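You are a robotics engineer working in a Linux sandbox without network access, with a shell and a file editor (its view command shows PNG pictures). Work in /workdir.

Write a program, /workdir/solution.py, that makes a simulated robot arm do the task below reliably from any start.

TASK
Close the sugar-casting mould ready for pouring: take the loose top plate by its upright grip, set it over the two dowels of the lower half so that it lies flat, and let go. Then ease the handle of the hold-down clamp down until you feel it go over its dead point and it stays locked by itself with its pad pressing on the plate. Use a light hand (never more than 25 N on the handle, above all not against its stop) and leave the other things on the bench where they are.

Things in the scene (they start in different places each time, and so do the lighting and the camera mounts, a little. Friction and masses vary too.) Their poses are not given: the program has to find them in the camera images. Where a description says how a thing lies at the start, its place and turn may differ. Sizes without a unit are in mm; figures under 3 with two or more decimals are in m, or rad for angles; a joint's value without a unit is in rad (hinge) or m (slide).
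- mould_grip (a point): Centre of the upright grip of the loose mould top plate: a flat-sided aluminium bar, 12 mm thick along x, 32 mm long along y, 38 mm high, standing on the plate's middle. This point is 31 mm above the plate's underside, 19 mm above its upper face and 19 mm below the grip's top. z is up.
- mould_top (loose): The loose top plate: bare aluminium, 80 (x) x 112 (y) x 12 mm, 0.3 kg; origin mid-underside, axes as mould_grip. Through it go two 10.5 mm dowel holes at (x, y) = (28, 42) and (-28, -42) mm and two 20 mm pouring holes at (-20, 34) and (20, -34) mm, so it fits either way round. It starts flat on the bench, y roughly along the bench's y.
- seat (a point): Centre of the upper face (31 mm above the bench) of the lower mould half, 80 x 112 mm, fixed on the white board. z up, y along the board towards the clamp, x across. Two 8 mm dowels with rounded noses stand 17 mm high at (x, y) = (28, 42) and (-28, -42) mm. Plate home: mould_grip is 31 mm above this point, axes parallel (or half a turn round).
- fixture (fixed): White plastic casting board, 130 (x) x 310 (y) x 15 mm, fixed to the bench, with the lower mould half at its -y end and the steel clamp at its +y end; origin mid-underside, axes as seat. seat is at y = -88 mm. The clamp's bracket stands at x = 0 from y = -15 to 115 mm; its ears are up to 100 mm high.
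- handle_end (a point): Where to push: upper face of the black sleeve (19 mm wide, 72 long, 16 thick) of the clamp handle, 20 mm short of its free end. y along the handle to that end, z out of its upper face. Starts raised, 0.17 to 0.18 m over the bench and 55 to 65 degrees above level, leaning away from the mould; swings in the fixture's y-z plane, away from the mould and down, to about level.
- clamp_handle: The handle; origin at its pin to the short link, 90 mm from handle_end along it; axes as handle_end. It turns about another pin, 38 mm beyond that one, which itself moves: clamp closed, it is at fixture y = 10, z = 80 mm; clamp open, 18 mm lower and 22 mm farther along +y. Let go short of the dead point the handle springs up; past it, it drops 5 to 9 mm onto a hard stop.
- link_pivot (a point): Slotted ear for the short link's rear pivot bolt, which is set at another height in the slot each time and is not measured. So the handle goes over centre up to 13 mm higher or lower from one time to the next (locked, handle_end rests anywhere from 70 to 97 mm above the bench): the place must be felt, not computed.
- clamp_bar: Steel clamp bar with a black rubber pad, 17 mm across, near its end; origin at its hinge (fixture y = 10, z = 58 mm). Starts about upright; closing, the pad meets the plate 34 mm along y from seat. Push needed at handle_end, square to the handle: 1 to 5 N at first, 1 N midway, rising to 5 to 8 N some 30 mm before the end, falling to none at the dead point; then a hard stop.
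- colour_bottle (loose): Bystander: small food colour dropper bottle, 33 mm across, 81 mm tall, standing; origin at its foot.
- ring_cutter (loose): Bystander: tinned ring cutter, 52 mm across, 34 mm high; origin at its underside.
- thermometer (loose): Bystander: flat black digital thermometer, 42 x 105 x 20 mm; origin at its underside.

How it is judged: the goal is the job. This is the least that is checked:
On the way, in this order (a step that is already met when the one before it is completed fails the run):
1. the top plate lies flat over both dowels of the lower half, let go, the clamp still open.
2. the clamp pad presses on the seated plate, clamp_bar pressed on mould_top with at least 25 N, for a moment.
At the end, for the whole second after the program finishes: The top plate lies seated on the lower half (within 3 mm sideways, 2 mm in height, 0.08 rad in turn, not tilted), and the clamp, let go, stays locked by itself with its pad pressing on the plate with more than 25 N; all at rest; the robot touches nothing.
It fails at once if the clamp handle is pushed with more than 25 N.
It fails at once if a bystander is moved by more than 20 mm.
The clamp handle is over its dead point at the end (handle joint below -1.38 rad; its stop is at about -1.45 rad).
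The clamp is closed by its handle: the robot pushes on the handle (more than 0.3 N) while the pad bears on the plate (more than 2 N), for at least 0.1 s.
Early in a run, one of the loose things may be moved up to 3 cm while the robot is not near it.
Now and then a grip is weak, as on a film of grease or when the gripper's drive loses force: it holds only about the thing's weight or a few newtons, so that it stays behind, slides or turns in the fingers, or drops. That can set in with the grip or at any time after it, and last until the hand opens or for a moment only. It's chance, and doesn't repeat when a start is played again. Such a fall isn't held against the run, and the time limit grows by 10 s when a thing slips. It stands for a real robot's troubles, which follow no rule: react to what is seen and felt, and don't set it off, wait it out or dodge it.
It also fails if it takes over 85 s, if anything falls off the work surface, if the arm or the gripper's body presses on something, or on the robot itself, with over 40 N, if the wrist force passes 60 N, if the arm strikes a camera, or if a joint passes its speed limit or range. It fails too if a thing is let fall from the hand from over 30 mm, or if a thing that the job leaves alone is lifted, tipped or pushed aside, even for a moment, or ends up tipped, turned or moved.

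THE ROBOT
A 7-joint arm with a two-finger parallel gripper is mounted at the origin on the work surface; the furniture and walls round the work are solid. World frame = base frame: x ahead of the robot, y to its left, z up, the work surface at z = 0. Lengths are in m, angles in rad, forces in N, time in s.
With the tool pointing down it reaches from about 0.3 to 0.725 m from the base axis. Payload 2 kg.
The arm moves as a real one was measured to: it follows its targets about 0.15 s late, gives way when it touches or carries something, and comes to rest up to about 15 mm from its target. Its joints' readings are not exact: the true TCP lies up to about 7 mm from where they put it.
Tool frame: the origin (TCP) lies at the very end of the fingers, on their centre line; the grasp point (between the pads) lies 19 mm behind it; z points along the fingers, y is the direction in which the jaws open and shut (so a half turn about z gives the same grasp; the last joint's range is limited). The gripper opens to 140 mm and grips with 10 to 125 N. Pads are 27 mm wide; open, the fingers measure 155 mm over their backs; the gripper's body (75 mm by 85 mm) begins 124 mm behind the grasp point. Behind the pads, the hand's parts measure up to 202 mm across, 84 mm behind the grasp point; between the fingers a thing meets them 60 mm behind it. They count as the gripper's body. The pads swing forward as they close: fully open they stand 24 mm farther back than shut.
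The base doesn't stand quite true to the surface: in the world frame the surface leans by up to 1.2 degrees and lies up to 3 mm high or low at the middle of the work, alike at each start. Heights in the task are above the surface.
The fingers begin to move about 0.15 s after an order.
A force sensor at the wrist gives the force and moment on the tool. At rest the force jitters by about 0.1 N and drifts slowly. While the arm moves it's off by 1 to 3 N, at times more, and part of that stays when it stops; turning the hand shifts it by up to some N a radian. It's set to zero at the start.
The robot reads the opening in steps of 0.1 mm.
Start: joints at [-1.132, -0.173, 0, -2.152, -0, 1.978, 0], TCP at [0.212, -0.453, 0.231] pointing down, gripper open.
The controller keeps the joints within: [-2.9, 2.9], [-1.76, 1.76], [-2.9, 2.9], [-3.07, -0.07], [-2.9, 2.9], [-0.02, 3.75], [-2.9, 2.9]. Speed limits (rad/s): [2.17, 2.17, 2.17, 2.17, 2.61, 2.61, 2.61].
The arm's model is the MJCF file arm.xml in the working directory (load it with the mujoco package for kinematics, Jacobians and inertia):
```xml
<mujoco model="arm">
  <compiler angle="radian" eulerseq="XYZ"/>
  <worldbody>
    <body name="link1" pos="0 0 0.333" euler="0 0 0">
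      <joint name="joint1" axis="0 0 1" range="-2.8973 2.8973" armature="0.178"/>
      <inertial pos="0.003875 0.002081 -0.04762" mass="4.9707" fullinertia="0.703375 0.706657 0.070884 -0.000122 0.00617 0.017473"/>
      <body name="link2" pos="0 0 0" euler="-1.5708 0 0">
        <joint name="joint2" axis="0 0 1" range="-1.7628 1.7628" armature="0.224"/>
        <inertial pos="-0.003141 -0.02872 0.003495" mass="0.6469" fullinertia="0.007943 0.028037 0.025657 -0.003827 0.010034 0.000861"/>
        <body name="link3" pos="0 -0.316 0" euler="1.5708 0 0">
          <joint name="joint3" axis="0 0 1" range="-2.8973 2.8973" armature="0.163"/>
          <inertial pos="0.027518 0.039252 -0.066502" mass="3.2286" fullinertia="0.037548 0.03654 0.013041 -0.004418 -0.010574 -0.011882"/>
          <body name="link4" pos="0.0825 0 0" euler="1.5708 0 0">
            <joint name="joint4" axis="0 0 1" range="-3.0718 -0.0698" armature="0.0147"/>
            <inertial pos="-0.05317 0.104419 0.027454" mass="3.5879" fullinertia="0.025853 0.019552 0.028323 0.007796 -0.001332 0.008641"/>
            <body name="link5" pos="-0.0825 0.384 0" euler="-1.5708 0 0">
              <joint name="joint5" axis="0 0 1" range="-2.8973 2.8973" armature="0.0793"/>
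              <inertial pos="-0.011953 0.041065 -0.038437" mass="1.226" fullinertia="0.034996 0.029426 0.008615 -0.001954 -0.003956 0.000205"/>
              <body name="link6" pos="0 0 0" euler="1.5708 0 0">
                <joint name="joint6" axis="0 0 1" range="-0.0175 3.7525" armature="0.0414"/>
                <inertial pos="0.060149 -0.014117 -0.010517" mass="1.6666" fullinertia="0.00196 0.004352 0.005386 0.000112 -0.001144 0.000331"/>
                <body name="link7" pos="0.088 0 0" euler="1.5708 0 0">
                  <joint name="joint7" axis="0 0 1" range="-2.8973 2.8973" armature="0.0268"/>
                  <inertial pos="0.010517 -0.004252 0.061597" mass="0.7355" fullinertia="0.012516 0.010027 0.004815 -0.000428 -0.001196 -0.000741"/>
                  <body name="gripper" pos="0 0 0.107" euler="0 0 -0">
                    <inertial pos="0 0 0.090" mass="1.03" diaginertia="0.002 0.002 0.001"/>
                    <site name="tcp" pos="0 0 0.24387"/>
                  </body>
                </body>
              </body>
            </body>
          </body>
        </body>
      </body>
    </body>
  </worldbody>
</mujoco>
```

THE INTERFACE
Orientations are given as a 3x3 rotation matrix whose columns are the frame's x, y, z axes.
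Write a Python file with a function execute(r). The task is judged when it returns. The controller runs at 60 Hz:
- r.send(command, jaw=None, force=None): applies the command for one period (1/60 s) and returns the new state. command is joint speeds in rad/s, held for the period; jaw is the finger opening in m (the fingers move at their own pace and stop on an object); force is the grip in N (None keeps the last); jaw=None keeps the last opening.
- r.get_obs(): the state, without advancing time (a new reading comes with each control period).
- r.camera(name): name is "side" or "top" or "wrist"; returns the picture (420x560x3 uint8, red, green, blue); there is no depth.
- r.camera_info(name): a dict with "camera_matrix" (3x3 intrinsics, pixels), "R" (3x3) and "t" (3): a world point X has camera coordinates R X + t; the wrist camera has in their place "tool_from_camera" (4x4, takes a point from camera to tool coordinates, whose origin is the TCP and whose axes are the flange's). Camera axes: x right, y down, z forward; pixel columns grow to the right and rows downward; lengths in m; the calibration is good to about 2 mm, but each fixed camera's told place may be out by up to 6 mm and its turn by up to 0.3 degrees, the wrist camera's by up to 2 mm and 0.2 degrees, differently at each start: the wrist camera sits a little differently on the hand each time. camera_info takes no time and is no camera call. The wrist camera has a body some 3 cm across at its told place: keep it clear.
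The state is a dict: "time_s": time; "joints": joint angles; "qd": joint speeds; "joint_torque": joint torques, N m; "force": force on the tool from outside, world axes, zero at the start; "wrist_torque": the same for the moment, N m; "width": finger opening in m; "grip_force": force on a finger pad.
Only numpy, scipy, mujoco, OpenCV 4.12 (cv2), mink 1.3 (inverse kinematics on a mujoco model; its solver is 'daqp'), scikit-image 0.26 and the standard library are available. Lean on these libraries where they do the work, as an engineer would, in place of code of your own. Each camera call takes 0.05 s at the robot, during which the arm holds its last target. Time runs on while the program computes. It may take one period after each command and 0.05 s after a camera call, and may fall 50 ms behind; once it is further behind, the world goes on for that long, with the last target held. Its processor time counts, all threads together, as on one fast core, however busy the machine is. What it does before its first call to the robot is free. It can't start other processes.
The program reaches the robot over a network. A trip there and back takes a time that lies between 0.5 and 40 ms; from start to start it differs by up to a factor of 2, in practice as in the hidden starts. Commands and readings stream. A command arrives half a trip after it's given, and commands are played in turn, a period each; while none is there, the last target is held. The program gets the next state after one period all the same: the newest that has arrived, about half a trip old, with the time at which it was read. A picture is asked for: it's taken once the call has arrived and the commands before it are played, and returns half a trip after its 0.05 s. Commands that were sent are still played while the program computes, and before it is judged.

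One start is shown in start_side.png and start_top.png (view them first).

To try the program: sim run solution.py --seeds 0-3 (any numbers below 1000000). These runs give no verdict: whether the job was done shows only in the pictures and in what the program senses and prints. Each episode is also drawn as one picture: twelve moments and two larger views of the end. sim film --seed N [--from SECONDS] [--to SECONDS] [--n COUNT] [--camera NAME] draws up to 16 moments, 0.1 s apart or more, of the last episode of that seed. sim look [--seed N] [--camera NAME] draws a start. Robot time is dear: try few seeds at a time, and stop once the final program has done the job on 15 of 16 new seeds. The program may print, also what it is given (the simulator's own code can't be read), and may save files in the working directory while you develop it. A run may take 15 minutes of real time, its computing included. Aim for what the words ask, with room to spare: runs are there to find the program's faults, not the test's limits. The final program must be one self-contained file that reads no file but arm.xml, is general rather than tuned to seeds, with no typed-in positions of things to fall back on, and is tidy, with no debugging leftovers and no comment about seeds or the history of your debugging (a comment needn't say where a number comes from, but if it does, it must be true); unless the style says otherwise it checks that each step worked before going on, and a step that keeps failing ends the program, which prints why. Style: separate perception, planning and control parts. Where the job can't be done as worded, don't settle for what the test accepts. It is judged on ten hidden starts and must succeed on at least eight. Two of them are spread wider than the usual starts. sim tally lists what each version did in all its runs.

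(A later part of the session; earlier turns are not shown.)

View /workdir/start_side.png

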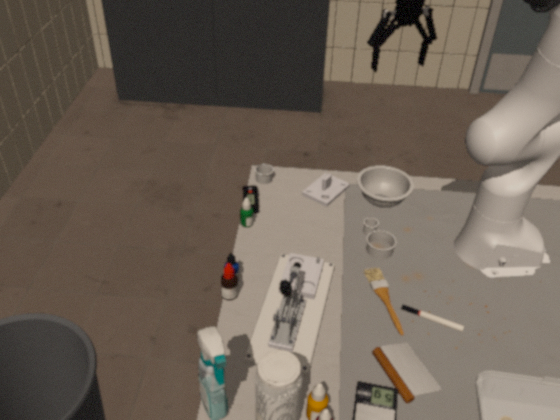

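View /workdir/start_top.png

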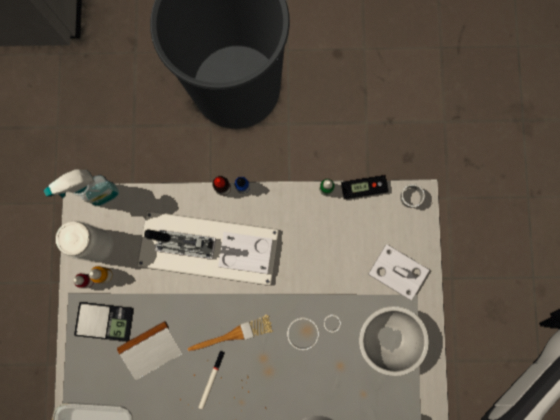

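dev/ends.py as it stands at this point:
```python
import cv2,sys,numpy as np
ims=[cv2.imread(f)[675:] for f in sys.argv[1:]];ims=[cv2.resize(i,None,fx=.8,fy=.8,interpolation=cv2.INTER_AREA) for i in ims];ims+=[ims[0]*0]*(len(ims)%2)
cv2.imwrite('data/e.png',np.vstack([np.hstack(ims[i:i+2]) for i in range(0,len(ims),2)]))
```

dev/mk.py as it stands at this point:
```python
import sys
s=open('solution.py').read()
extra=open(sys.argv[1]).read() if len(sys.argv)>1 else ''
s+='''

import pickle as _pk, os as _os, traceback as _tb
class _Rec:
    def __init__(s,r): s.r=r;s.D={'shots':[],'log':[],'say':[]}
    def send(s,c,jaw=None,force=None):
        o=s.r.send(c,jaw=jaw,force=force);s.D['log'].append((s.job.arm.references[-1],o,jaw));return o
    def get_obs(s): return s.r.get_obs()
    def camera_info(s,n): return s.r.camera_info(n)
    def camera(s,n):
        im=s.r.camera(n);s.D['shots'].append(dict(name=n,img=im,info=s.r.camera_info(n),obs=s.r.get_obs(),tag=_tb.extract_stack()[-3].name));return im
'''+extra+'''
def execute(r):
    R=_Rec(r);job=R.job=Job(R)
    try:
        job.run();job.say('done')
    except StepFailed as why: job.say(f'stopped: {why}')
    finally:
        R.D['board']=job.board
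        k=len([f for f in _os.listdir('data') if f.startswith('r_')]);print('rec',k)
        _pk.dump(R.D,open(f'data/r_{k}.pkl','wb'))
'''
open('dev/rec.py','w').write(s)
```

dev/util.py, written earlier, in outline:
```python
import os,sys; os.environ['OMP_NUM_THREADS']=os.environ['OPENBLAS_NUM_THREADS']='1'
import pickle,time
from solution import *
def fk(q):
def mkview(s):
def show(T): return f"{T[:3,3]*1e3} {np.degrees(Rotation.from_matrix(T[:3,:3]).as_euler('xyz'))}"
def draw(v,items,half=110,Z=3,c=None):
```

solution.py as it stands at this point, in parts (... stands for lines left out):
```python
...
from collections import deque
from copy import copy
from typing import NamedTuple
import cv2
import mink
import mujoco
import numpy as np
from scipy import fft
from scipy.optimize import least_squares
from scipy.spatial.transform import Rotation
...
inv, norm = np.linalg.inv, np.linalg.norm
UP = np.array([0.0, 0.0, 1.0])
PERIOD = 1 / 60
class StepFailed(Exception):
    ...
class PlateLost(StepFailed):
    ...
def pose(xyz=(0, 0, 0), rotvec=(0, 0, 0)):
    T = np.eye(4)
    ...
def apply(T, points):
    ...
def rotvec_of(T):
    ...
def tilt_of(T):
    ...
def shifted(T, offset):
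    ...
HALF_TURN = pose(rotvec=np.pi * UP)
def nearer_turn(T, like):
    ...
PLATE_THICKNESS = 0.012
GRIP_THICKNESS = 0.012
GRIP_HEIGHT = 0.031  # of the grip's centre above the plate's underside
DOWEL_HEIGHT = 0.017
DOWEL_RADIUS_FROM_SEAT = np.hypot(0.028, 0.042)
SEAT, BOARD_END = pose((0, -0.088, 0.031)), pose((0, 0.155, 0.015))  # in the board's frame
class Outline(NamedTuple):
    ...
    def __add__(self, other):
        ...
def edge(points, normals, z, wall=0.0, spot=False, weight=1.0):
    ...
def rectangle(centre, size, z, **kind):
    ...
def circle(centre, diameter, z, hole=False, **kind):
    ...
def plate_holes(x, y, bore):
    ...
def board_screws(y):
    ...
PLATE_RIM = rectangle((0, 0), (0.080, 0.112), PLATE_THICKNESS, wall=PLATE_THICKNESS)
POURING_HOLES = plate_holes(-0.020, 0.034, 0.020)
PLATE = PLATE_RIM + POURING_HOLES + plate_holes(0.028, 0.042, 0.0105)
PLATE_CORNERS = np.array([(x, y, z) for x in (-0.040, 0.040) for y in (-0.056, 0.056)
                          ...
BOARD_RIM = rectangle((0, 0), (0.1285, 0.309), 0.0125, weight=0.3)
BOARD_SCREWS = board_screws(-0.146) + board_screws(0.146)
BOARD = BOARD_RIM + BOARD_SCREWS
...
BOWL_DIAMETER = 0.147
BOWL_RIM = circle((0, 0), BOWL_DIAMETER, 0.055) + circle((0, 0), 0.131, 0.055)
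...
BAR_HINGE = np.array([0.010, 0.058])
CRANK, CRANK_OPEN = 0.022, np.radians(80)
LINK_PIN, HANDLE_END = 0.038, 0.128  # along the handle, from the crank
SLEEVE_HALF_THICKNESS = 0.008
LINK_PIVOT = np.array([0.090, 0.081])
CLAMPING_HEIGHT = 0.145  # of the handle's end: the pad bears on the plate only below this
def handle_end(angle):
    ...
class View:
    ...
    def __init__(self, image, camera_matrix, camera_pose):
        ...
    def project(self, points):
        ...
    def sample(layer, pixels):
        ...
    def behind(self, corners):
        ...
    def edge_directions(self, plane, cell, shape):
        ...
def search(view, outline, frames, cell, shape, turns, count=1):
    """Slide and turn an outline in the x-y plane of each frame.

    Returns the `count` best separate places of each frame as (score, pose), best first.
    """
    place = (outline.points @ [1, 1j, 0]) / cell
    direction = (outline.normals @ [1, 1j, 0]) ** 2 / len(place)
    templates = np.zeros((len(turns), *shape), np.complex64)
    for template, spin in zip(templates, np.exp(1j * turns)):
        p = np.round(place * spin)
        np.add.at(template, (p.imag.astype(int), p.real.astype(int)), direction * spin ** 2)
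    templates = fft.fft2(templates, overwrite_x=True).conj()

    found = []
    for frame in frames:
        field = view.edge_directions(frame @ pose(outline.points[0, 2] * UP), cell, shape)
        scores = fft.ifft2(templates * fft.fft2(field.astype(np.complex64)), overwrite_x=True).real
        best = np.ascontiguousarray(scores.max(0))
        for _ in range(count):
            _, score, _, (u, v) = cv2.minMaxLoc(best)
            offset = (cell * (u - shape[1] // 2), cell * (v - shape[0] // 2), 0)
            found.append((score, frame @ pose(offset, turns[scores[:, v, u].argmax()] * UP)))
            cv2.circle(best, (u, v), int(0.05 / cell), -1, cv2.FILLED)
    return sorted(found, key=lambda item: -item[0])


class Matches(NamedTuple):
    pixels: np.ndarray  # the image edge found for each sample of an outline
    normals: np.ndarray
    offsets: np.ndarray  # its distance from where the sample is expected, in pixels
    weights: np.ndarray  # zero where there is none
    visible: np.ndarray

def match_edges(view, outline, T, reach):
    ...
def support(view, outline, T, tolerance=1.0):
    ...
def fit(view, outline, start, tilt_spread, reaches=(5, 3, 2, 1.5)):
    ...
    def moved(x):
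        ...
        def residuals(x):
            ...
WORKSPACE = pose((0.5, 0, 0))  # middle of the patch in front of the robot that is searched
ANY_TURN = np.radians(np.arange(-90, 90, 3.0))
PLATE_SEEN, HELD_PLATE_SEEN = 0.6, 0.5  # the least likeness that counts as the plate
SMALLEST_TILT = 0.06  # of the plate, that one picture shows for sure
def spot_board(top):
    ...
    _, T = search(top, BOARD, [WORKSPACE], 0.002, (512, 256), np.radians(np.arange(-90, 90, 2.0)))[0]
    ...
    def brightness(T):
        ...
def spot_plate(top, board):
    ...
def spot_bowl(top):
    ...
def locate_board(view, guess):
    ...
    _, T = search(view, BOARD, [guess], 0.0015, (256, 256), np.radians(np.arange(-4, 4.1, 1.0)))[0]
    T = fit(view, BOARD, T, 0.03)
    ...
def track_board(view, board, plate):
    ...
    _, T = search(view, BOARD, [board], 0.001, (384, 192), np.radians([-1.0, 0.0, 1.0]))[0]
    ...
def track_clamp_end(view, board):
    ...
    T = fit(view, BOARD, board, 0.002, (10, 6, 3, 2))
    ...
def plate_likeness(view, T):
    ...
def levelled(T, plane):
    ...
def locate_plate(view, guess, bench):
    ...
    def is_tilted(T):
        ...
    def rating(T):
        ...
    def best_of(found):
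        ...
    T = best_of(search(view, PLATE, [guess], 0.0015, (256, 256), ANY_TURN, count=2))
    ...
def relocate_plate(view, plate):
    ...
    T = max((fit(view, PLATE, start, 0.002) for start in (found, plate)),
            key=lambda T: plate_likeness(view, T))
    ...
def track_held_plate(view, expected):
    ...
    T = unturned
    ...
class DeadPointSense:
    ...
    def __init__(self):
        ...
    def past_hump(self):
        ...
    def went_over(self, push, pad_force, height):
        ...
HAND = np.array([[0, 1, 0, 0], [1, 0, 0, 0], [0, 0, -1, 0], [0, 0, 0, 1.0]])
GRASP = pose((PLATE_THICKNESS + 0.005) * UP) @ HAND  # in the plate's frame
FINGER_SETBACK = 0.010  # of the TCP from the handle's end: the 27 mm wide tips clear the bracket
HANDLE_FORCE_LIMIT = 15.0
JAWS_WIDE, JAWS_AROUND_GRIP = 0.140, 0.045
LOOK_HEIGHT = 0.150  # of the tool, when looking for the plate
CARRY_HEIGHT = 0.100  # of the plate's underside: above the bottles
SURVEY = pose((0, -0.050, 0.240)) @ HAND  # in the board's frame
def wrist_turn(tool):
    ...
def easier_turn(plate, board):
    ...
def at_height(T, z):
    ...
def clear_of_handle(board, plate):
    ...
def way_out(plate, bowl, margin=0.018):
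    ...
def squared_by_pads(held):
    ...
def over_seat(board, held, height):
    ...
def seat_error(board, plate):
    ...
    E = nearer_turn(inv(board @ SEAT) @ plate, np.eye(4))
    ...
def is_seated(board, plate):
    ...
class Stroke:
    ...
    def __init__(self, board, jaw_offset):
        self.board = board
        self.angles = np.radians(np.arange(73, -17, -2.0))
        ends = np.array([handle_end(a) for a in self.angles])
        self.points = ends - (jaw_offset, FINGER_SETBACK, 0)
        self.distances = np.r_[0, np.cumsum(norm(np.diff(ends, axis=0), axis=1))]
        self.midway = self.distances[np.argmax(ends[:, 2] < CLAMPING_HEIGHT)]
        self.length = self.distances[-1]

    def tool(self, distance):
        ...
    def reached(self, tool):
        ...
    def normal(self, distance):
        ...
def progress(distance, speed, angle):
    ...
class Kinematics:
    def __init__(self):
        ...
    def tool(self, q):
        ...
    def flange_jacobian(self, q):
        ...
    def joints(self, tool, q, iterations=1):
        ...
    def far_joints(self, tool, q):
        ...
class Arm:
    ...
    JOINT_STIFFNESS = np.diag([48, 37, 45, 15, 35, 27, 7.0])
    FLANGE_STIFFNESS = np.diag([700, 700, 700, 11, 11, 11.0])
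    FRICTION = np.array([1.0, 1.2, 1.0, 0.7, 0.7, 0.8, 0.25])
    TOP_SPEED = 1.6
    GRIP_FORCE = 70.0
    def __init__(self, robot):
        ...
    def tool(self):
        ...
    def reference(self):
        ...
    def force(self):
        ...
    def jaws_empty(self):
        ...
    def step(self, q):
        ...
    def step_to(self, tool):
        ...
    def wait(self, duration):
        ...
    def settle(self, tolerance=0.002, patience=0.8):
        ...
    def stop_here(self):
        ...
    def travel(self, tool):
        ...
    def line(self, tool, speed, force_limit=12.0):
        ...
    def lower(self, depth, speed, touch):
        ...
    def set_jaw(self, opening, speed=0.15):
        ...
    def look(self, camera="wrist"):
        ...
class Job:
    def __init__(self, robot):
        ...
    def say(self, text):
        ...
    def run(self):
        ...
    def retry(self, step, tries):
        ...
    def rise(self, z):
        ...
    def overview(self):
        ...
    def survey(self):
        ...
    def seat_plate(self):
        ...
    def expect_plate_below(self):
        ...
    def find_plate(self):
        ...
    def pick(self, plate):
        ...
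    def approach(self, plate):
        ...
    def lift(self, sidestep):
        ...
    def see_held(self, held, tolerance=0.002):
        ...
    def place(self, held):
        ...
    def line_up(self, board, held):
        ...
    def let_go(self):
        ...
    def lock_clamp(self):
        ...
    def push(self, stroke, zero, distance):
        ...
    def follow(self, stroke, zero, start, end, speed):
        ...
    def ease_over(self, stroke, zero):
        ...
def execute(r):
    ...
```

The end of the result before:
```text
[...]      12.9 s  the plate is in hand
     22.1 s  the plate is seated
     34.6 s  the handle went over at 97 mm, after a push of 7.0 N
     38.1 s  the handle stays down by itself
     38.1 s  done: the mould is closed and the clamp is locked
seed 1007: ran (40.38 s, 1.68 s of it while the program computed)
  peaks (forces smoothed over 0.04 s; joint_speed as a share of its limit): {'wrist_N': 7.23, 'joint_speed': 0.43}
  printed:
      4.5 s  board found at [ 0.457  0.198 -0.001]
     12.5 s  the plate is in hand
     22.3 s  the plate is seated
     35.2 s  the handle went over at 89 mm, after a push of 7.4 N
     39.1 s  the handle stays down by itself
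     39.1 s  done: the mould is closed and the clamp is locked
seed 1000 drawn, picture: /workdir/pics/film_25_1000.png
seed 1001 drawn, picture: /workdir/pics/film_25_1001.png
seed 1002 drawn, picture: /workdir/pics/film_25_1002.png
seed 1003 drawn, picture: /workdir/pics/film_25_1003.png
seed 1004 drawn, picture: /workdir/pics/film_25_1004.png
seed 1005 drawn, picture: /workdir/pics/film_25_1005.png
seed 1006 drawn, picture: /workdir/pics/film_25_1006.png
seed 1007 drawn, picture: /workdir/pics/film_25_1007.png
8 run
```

```bash
cd /workdir; python dev/ends.py pics/film_25_*; python dev/mk.py; sim run dev/rec.py --seeds 1003; python dev/plot.py 14 8 23 14 23 38
```

View /workdir/data/e.png

View /workdir/data/m.png

```text
seed 1003: ran (57.21 s, 19.96 s of it while the program computed)
  peaks (forces smoothed over 0.04 s; joint_speed as a share of its limit): {'wrist_N': 11.25, 'joint_speed': 0.44}
  printed:
     22.7 s  board found at [ 0.45   0.256 -0.001]
     31.0 s  the plate is in hand
     40.5 s  the plate is seated
     52.6 s  the handle went over at 103 mm, after a push of 6.1 N
     55.9 s  the handle stays down by itself
     55.9 s  done
    rec 14
seed 1003 drawn, picture: /workdir/pics/film_26_1003.png
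1 run
```

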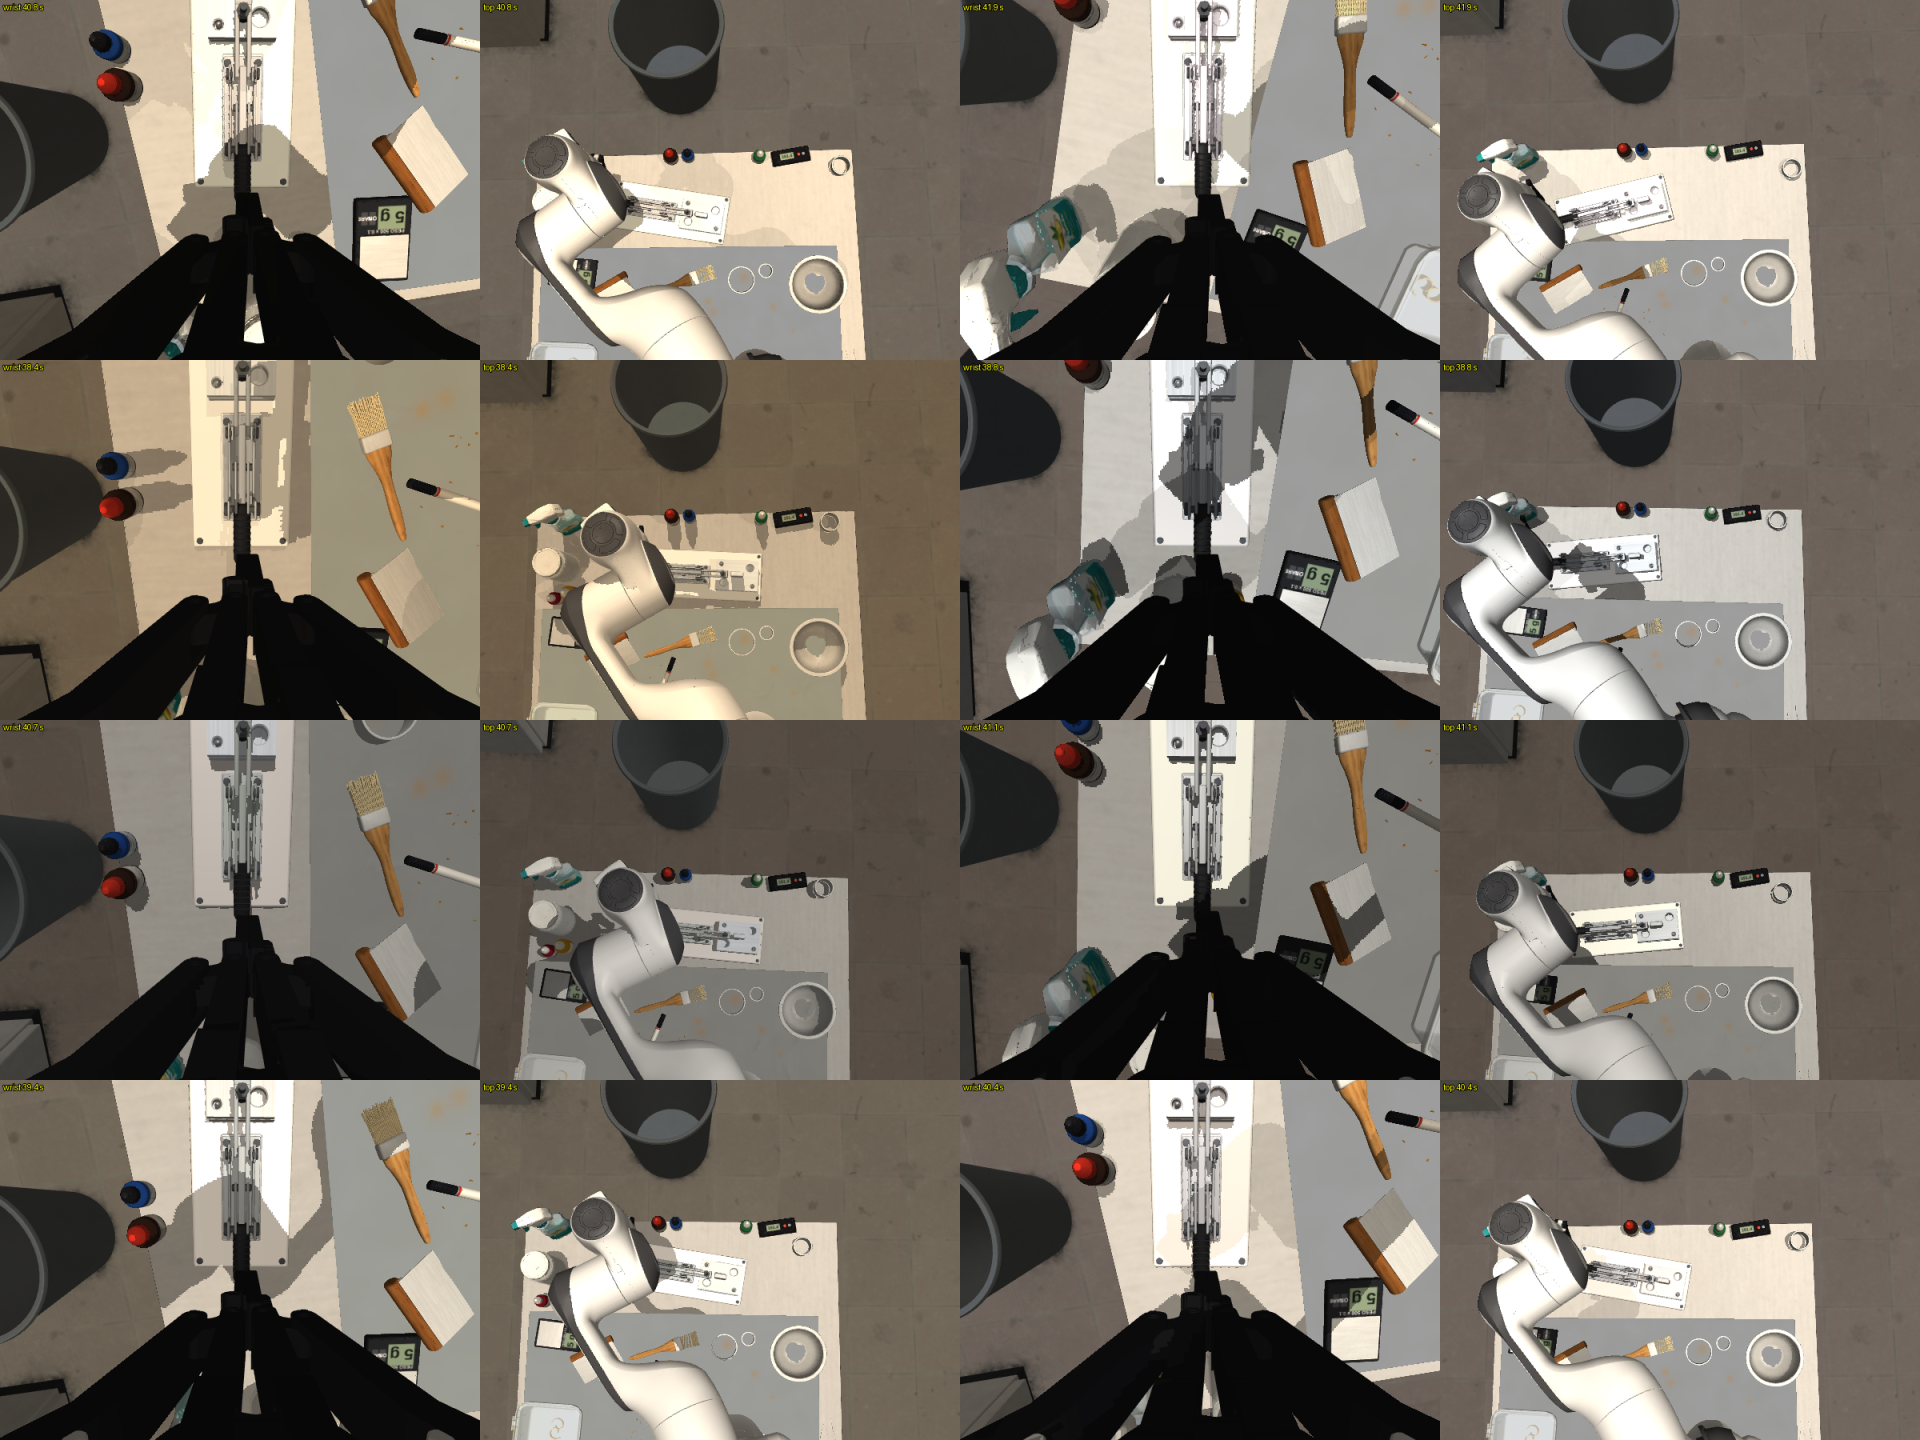

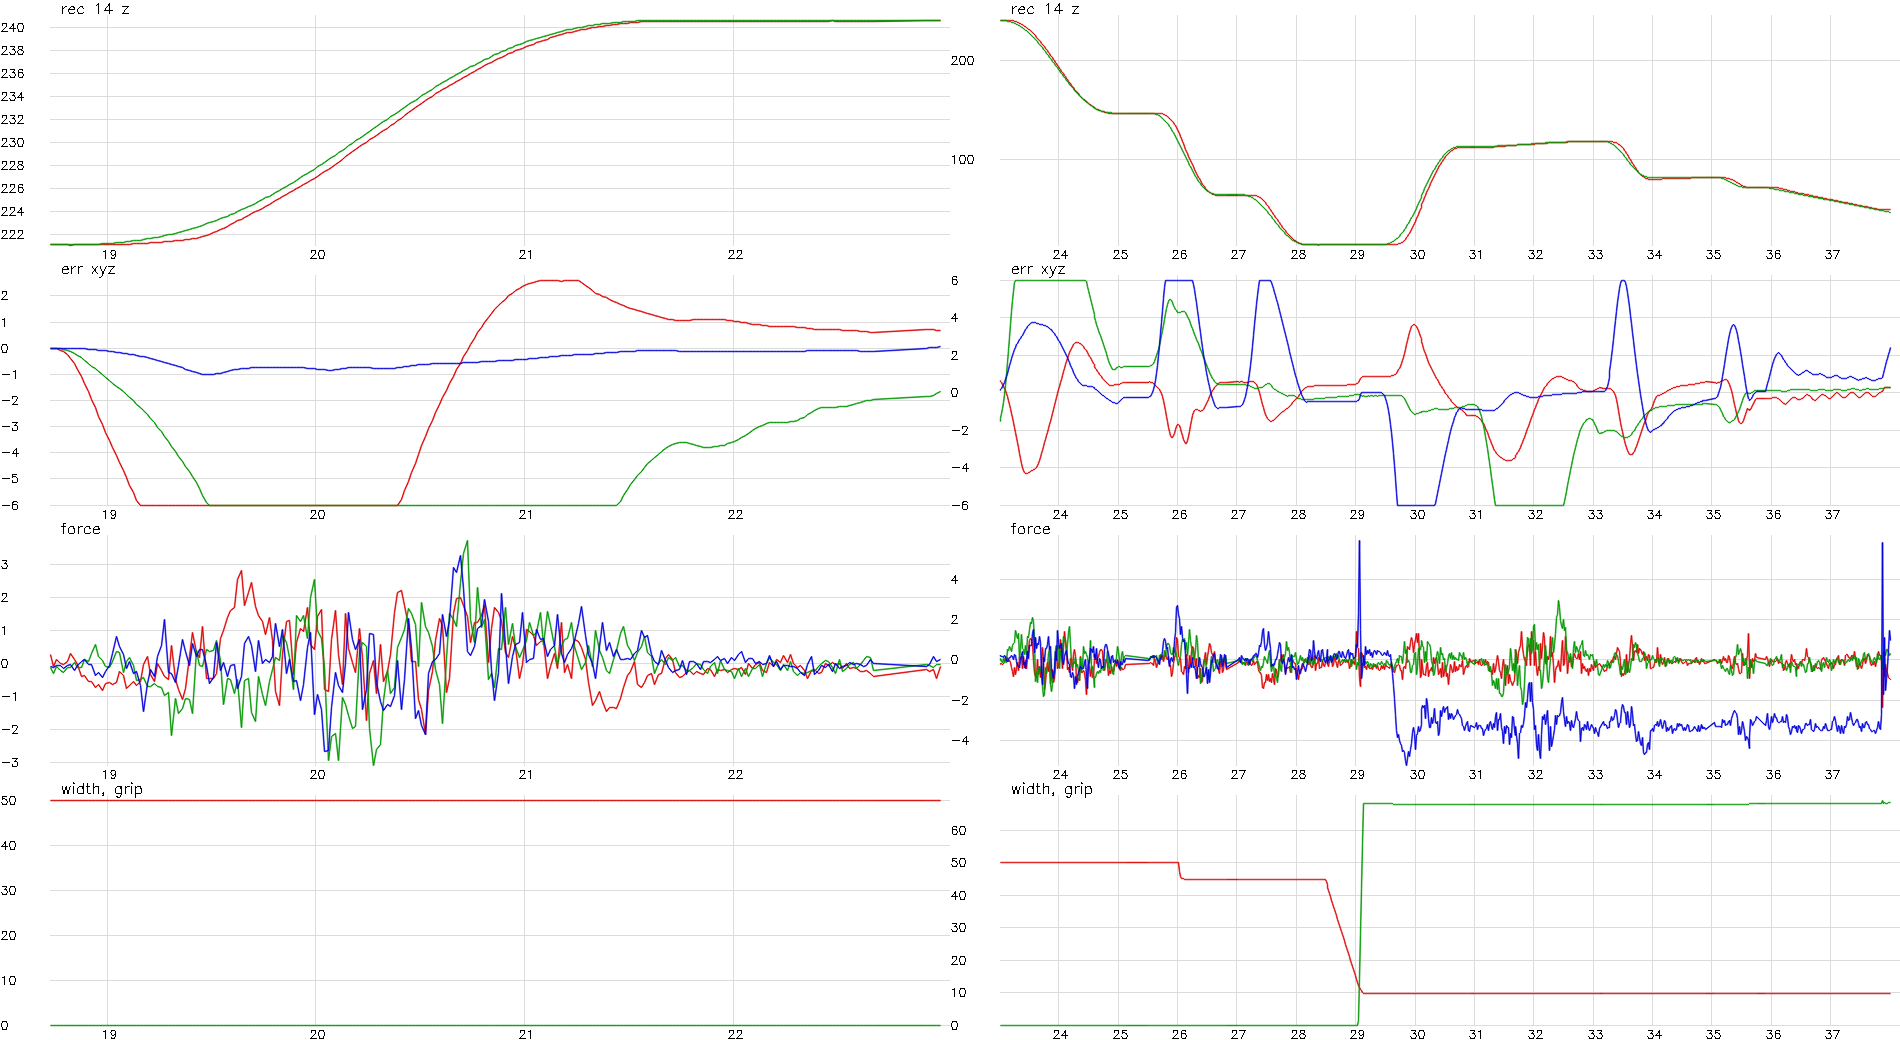

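```bash
cd /workdir; python - <<'E'
exec(open('dev/ed.py').read())
cut("    templates = np.zeros((len(turns)","class Matches",'''    fields = [view.edge_directions(frame @ pose(outline.points[0, 2] * UP), cell, shape) for frame in frames]
    spectra = [fft.fft2(field.astype(np.complex64)) for field in fields]
    best = np.full((len(frames), *shape), -1, np.float32)
    best_turn = np.zeros_like(best)
    for turn in turns:
        spin = np.exp(1j * turn)
        cells = np.round(place * spin)
        template = np.zeros(shape, np.complex64)
        np.add.at(template, (cells.imag.astype(int), cells.real.astype(int)), direction * spin ** 2)
        template = fft.fft2(template, overwrite_x=True).conj()
        for i, spectrum in enumerate(spectra):
            scores = fft.ifft2(template * spectrum, overwrite_x=True).real
            best_turn[i][scores > best[i]] = turn
            np.maximum(best[i], scores, out=best[i])

    found = []
    for frame, scores, angles in zip(frames, best, best_turn):
        for _ in range(count):
            _, score, _, (u, v) = cv2.minMaxLoc(scores)
            offset = (cell * (u - shape[1] // 2), cell * (v - shape[0] // 2), 0)
            found.append((score, frame @ pose(offset, angles[v, u] * UP)))
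            cv2.circle(scores, (u, v), int(0.05 / cell), -1, cv2.FILLED)
    return sorted(found, key=lambda item: -item[0])


''')
save()
E
cat > dev/t12.py <<'E'
from util import *
import resource
D=pickle.load(open('data/r_14.pkl','rb'));B=D['board'];v=mkview(D['shots'][0])
for i in range(3):
    t=time.process_time();u=resource.getrusage(0);b=spot_board(v);p=spot_plate(v,b);w=spot_bowl(v);u2=resource.getrusage(0);print(show(b),show(p),w,time.process_time()-t,u2.ru_stime-u.ru_stime,u2.ru_minflt-u.ru_minflt,u2.ru_maxrss)
v=mkview(D['shots'][1]);t=time.process_time();print(locate_plate(v,B@SEAT,B),time.process_time()-t,resource.getrusage(0).ru_maxrss)
E
python dev/t12.py; python dev/plot.py 14 43 48 14 47 55
```

View /workdir/data/m.png

```text
[448. 268.   0.] [0. 0. 6.] [460. -84.   0.] [ 0.  0. 12.] [ 0.24 -0.16  0.  ] 0.432516012 0.008237999999999995 2158 160208
[448. 268.   0.] [0. 0. 6.] [460. -84.   0.] [ 0.  0. 12.] [ 0.24 -0.16  0.  ] 0.38200495 5.200000000001037e-05 0 160464
[448. 268.   0.] [0. 0. 6.] [460. -84.   0.] [ 0.  0. 12.] [ 0.24 -0.16  0.  ] 0.40211586899999996 0.00016900000000000248 1 160464
None 1.483665405 179076
```

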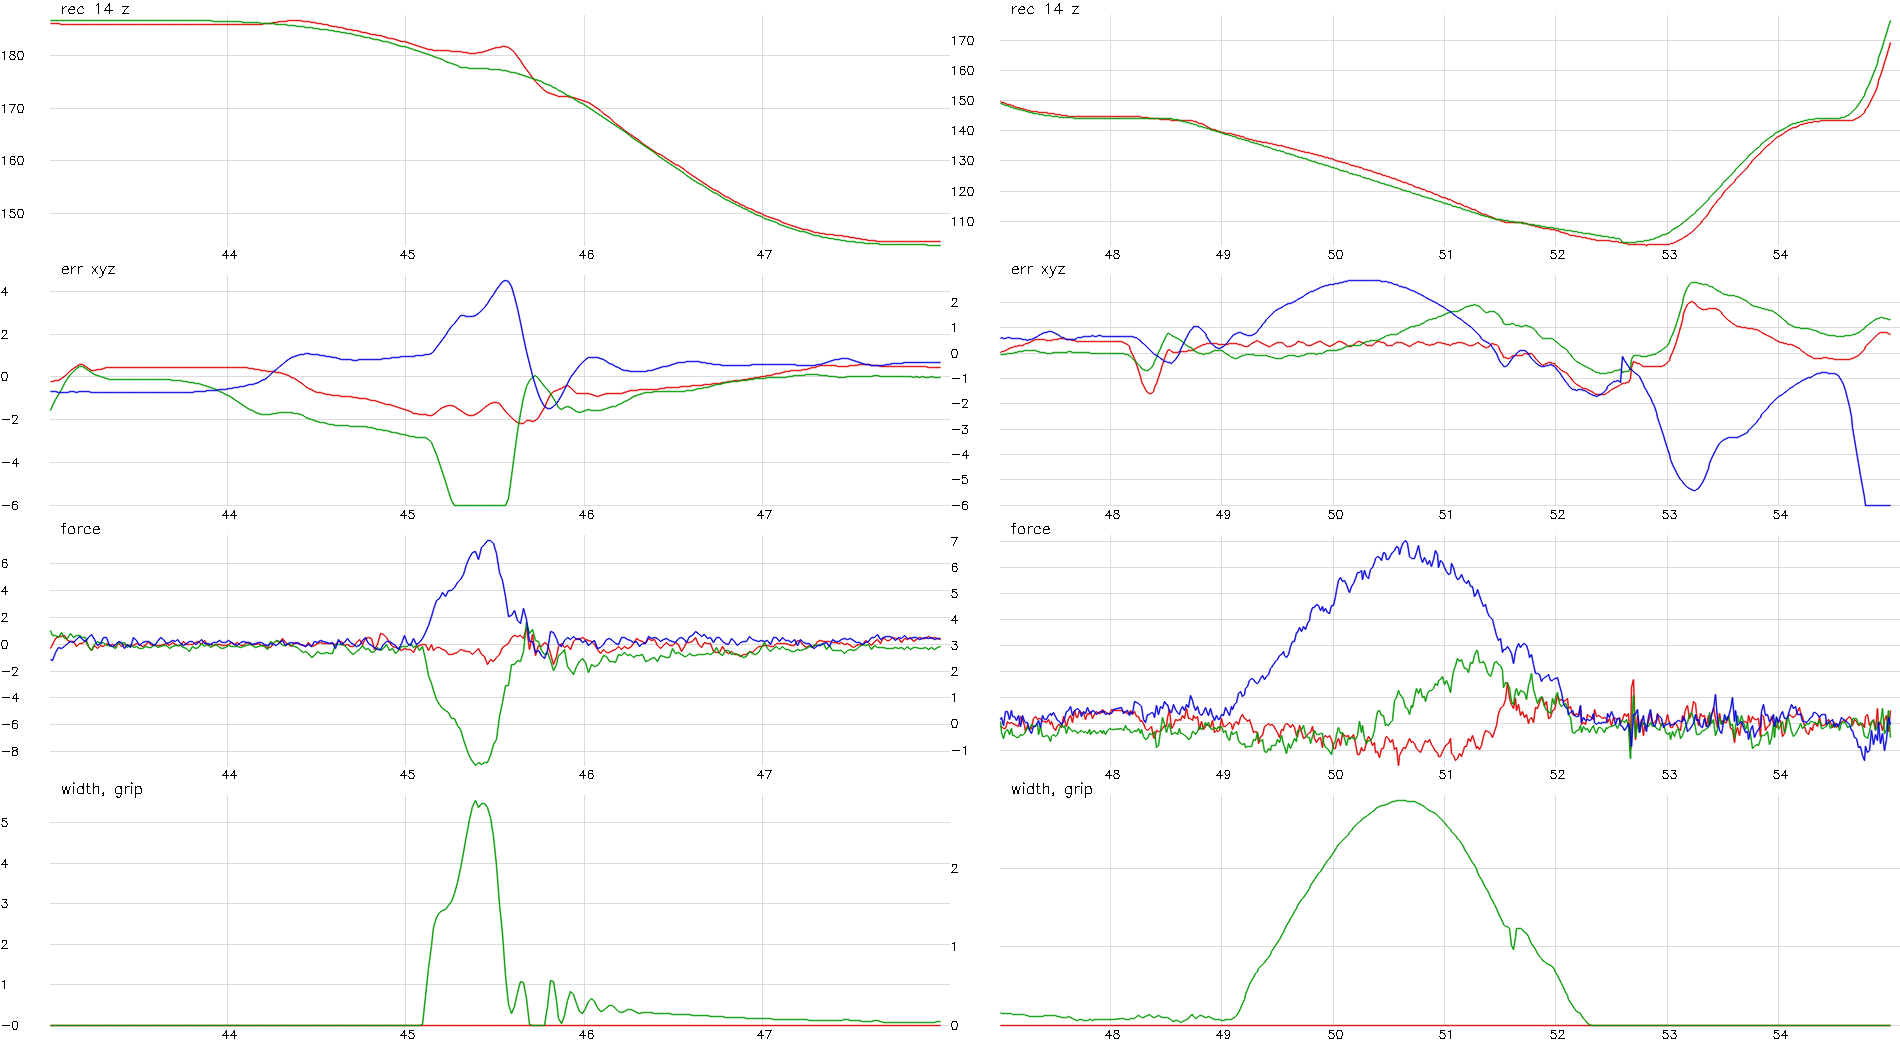

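```bash
cd /workdir; python - <<'E'
exec(open('dev/ed.py').read())
rep("""        self.points = ends - (jaw_offset""","""        # From open, the end starts off about level: come in level too, so as not to wedge it.
        ends[:, 2] = np.minimum(ends[:, 2], handle_end(np.radians(58))[2])
        self.points = ends - (jaw_offset""")
save()
E
cat > dev/x.py <<'E'
_sh=Job.see_held;_n=[0]
def _s(self,*a):
    _n[0]+=1
    if _n[0]==1: raise StepFailed('injected: set it down again')
    return _sh(self,*a)
Job.see_held=_s
_st=Arm.step;_c=[0]
def _t(self,q):
    if self.holding and _n[0]==2:
        _c[0]+=1
        if _c[0]==75: self.jaw=.02;self.holding=False;self.wait(.3);self.holding=True;self.jaw=0.
    _st(self,q)
Arm.step=_t
E
python dev/mk.py dev/x.py; sim run dev/rec.py --seeds 1003; python dev/plot.py 15 8 24 15 24 70
```

View /workdir/data/m.png

```text
seed 1003: ran (60.17 s, 1.37 s of it while the program computed)
  peaks (forces smoothed over 0.04 s; joint_speed as a share of its limit): {'wrist_N': 8.43, 'joint_speed': 0.44}
  printed:
      4.4 s  board found at [ 0.45   0.256 -0.001]
     17.1 s  injected: set it down again; trying again
     24.6 s  the plate is in hand
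     26.9 s  the plate slipped out of the fingers; trying again
     34.9 s  the plate is in hand
     44.0 s  the plate is seated
     55.6 s  the handle went over at 103 mm, after a push of 5.8 N
     58.8 s  the handle stays down by itself
     58.8 s  done
    rec 15
seed 1003 drawn, picture: /workdir/pics/film_27_1003.png
1 run
```

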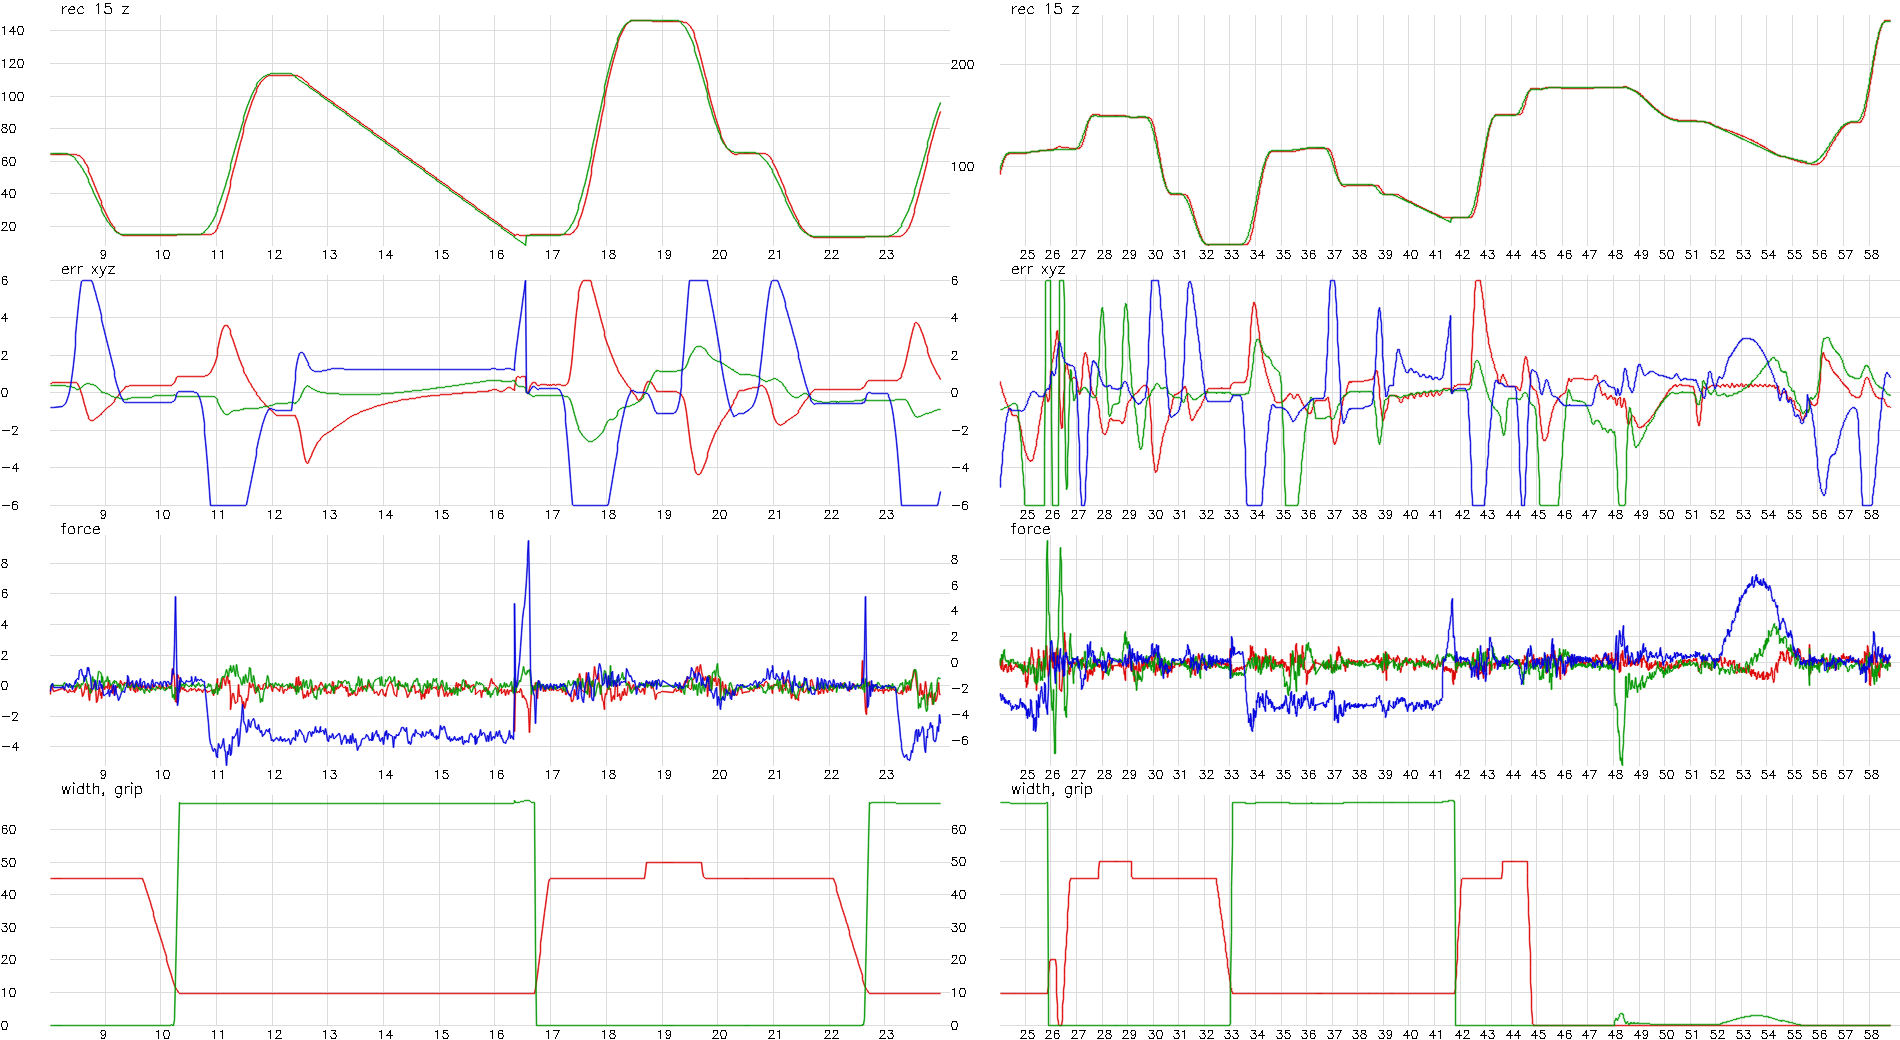

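```bash
cd /workdir; sim run solution.py --seeds 2000-2007 | grep -v 'drawn\|printed\|stays down\|board found'
```

```bash
cd /workdir; sim run solution.py --seeds 2008-2015 | grep -v 'drawn\|printed\|stays down\|board found'
```

```text
seed 2000: ran (39.4 s, 0.83 s of it while the program computed)
  peaks (forces smoothed over 0.04 s; joint_speed as a share of its limit): {'wrist_N': 7.55, 'joint_speed': 0.42}
     12.1 s  the plate is in hand
     21.8 s  the plate is seated
     34.4 s  the handle went over at 92 mm, after a push of 7.3 N
     38.1 s  done: the mould is closed and the clamp is locked
seed 2001: ran (40.08 s, 1.4 s of it while the program computed)
  peaks (forces smoothed over 0.04 s; joint_speed as a share of its limit): {'wrist_N': 6.81, 'joint_speed': 0.42}
     12.0 s  the plate is in hand
     21.7 s  the plate is seated
     34.8 s  the handle went over at 84 mm, after a push of 6.8 N
     38.8 s  done: the mould is closed and the clamp is locked
seed 2002: ran (54.75 s, 1.73 s of it while the program computed)
  peaks (forces smoothed over 0.04 s; joint_speed as a share of its limit): {'wrist_N': 6.73, 'joint_speed': 0.44}
     12.4 s  the plate is in hand
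     22.8 s  the plate does not lie flat over the dowels; trying again
     28.5 s  the plate is in hand
     37.4 s  the plate does not lie flat over the dowels; trying again
     38.2 s  the plate is seated
     50.0 s  the handle went over at 100 mm, after a push of 6.3 N
     53.5 s  done: the mould is closed and the clamp is locked
seed 2003: ran (39.48 s, 1.2 s of it while the program computed)
  peaks (forces smoothed over 0.04 s; joint_speed as a share of its limit): {'wrist_N': 6.99, 'joint_speed': 0.44}
     12.0 s  the plate is in hand
     21.6 s  the plate is seated
     34.3 s  the handle went over at 88 mm, after a push of 6.7 N
     38.2 s  done: the mould is closed and the clamp is locked
seed 2004: ran (42.25 s, 0.88 s of it while the program computed)
  peaks (forces smoothed over 0.04 s; joint_speed as a share of its limit): {'wrist_N': 6.65, 'joint_speed': 0.44}
     14.1 s  the plate is in hand
     24.0 s  the plate is seated
     36.9 s  the handle went over at 86 mm, after a push of 6.5 N
     41.0 s  done: the mould is closed and the clamp is locked
seed 2005: ran (50.69 s, 4.26 s of it while the program computed)
  peaks (forces smoothed over 0.04 s; joint_speed as a share of its limit): {'wrist_N': 5.83, 'joint_speed': 0.4}
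     12.2 s  the plate is in hand
     19.7 s  the plate did not go down over the dowels
     31.1 s  the plate is seated
     45.3 s  the handle went over at 82 mm, after a push of 5.8 N
     49.4 s  done: the mould is closed and the clamp is locked
seed 2006: ran (39.73 s, 2.22 s of it while the program computed)
  peaks (forces smoothed over 0.04 s; joint_speed as a share of its limit): {'wrist_N': 6.98, 'joint_speed': 0.44}
     12.6 s  the plate is in hand
     22.4 s  the plate is seated
     35.2 s  the handle went over at 103 mm, after a push of 6.3 N
     38.4 s  done: the mould is closed and the clamp is locked
seed 2007: ran (37.98 s, 0.93 s of it while the program computed)
  peaks (forces smoothed over 0.04 s; joint_speed as a share of its limit): {'wrist_N': 7.68, 'joint_speed': 0.41}
     11.3 s  the plate is in hand
     21.0 s  the plate is seated
     33.0 s  the handle went over at 96 mm, after a push of 7.1 N
     36.7 s  done: the mould is closed and the clamp is locked
8 run
```

```text
seed 2008: ran (40.8 s, 1.19 s of it while the program computed)
  peaks (forces smoothed over 0.04 s; joint_speed as a share of its limit): {'wrist_N': 5.94, 'joint_speed': 0.46}
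     12.5 s  the plate is in hand
     22.1 s  the plate is seated
     35.3 s  the handle went over at 81 mm, after a push of 6.0 N
     39.5 s  done: the mould is closed and the clamp is locked
seed 2009: ran (45.45 s, 1.3 s of it while the program computed)
  peaks (forces smoothed over 0.04 s; joint_speed as a share of its limit): {'wrist_N': 7.34, 'joint_speed': 0.42}
     11.9 s  the plate slipped out of the fingers; trying again
     19.2 s  the plate is in hand
     28.4 s  the plate is seated
     40.6 s  the handle went over at 95 mm, after a push of 6.9 N
     44.1 s  done: the mould is closed and the clamp is locked
seed 2010: ran (41.09 s, 1.23 s of it while the program computed)
  peaks (forces smoothed over 0.04 s; joint_speed as a share of its limit): {'wrist_N': 6.6, 'joint_speed': 0.44}
     12.9 s  the plate is in hand
     22.9 s  the plate is seated
     35.8 s  the handle went over at 85 mm, after a push of 6.7 N
     39.8 s  done: the mould is closed and the clamp is locked
seed 2011: ran (54.99 s, 5.08 s of it while the program computed)
  peaks (forces smoothed over 0.04 s; joint_speed as a share of its limit): {'wrist_N': 5.99, 'joint_speed': 0.4}
     18.1 s  the plate slipped out of the fingers; trying again
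     25.4 s  the plate is in hand
     35.0 s  the plate is seated
     49.6 s  the handle went over at 82 mm, after a push of 6.6 N
     53.7 s  done: the mould is closed and the clamp is locked
seed 2012: ran (41.02 s, 1.04 s of it while the program computed)
  peaks (forces smoothed over 0.04 s; joint_speed as a share of its limit): {'wrist_N': 5.99, 'joint_speed': 0.43}
     12.4 s  the plate is in hand
     22.2 s  the plate is seated
     35.5 s  the handle went over at 81 mm, after a push of 5.9 N
     39.7 s  done: the mould is closed and the clamp is locked
seed 2013: ran (40.02 s, 1.72 s of it while the program computed)
  peaks (forces smoothed over 0.04 s; joint_speed as a share of its limit): {'wrist_N': 7.53, 'joint_speed': 0.44}
     12.2 s  the plate is in hand
     23.5 s  the plate is seated
     35.3 s  the handle went over at 102 mm, after a push of 6.6 N
     38.7 s  done: the mould is closed and the clamp is locked
seed 2014: ran (40.89 s, 1.68 s of it while the program computed)
  peaks (forces smoothed over 0.04 s; joint_speed as a share of its limit): {'wrist_N': 7.35, 'joint_speed': 0.43}
     13.7 s  the plate is in hand
     24.0 s  the plate is seated
     36.1 s  the handle went over at 97 mm, after a push of 7.0 N
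     39.6 s  done: the mould is closed and the clamp is locked
seed 2015: ran (40.74 s, 1.43 s of it while the program computed)
  peaks (forces smoothed over 0.04 s; joint_speed as a share of its limit): {'wrist_N': 7.19, 'joint_speed': 0.42}
     13.0 s  the plate is in hand
     22.6 s  the plate is seated
     35.5 s  the handle went over at 86 mm, after a push of 6.8 N
     39.4 s  done: the mould is closed and the clamp is locked
8 run
```

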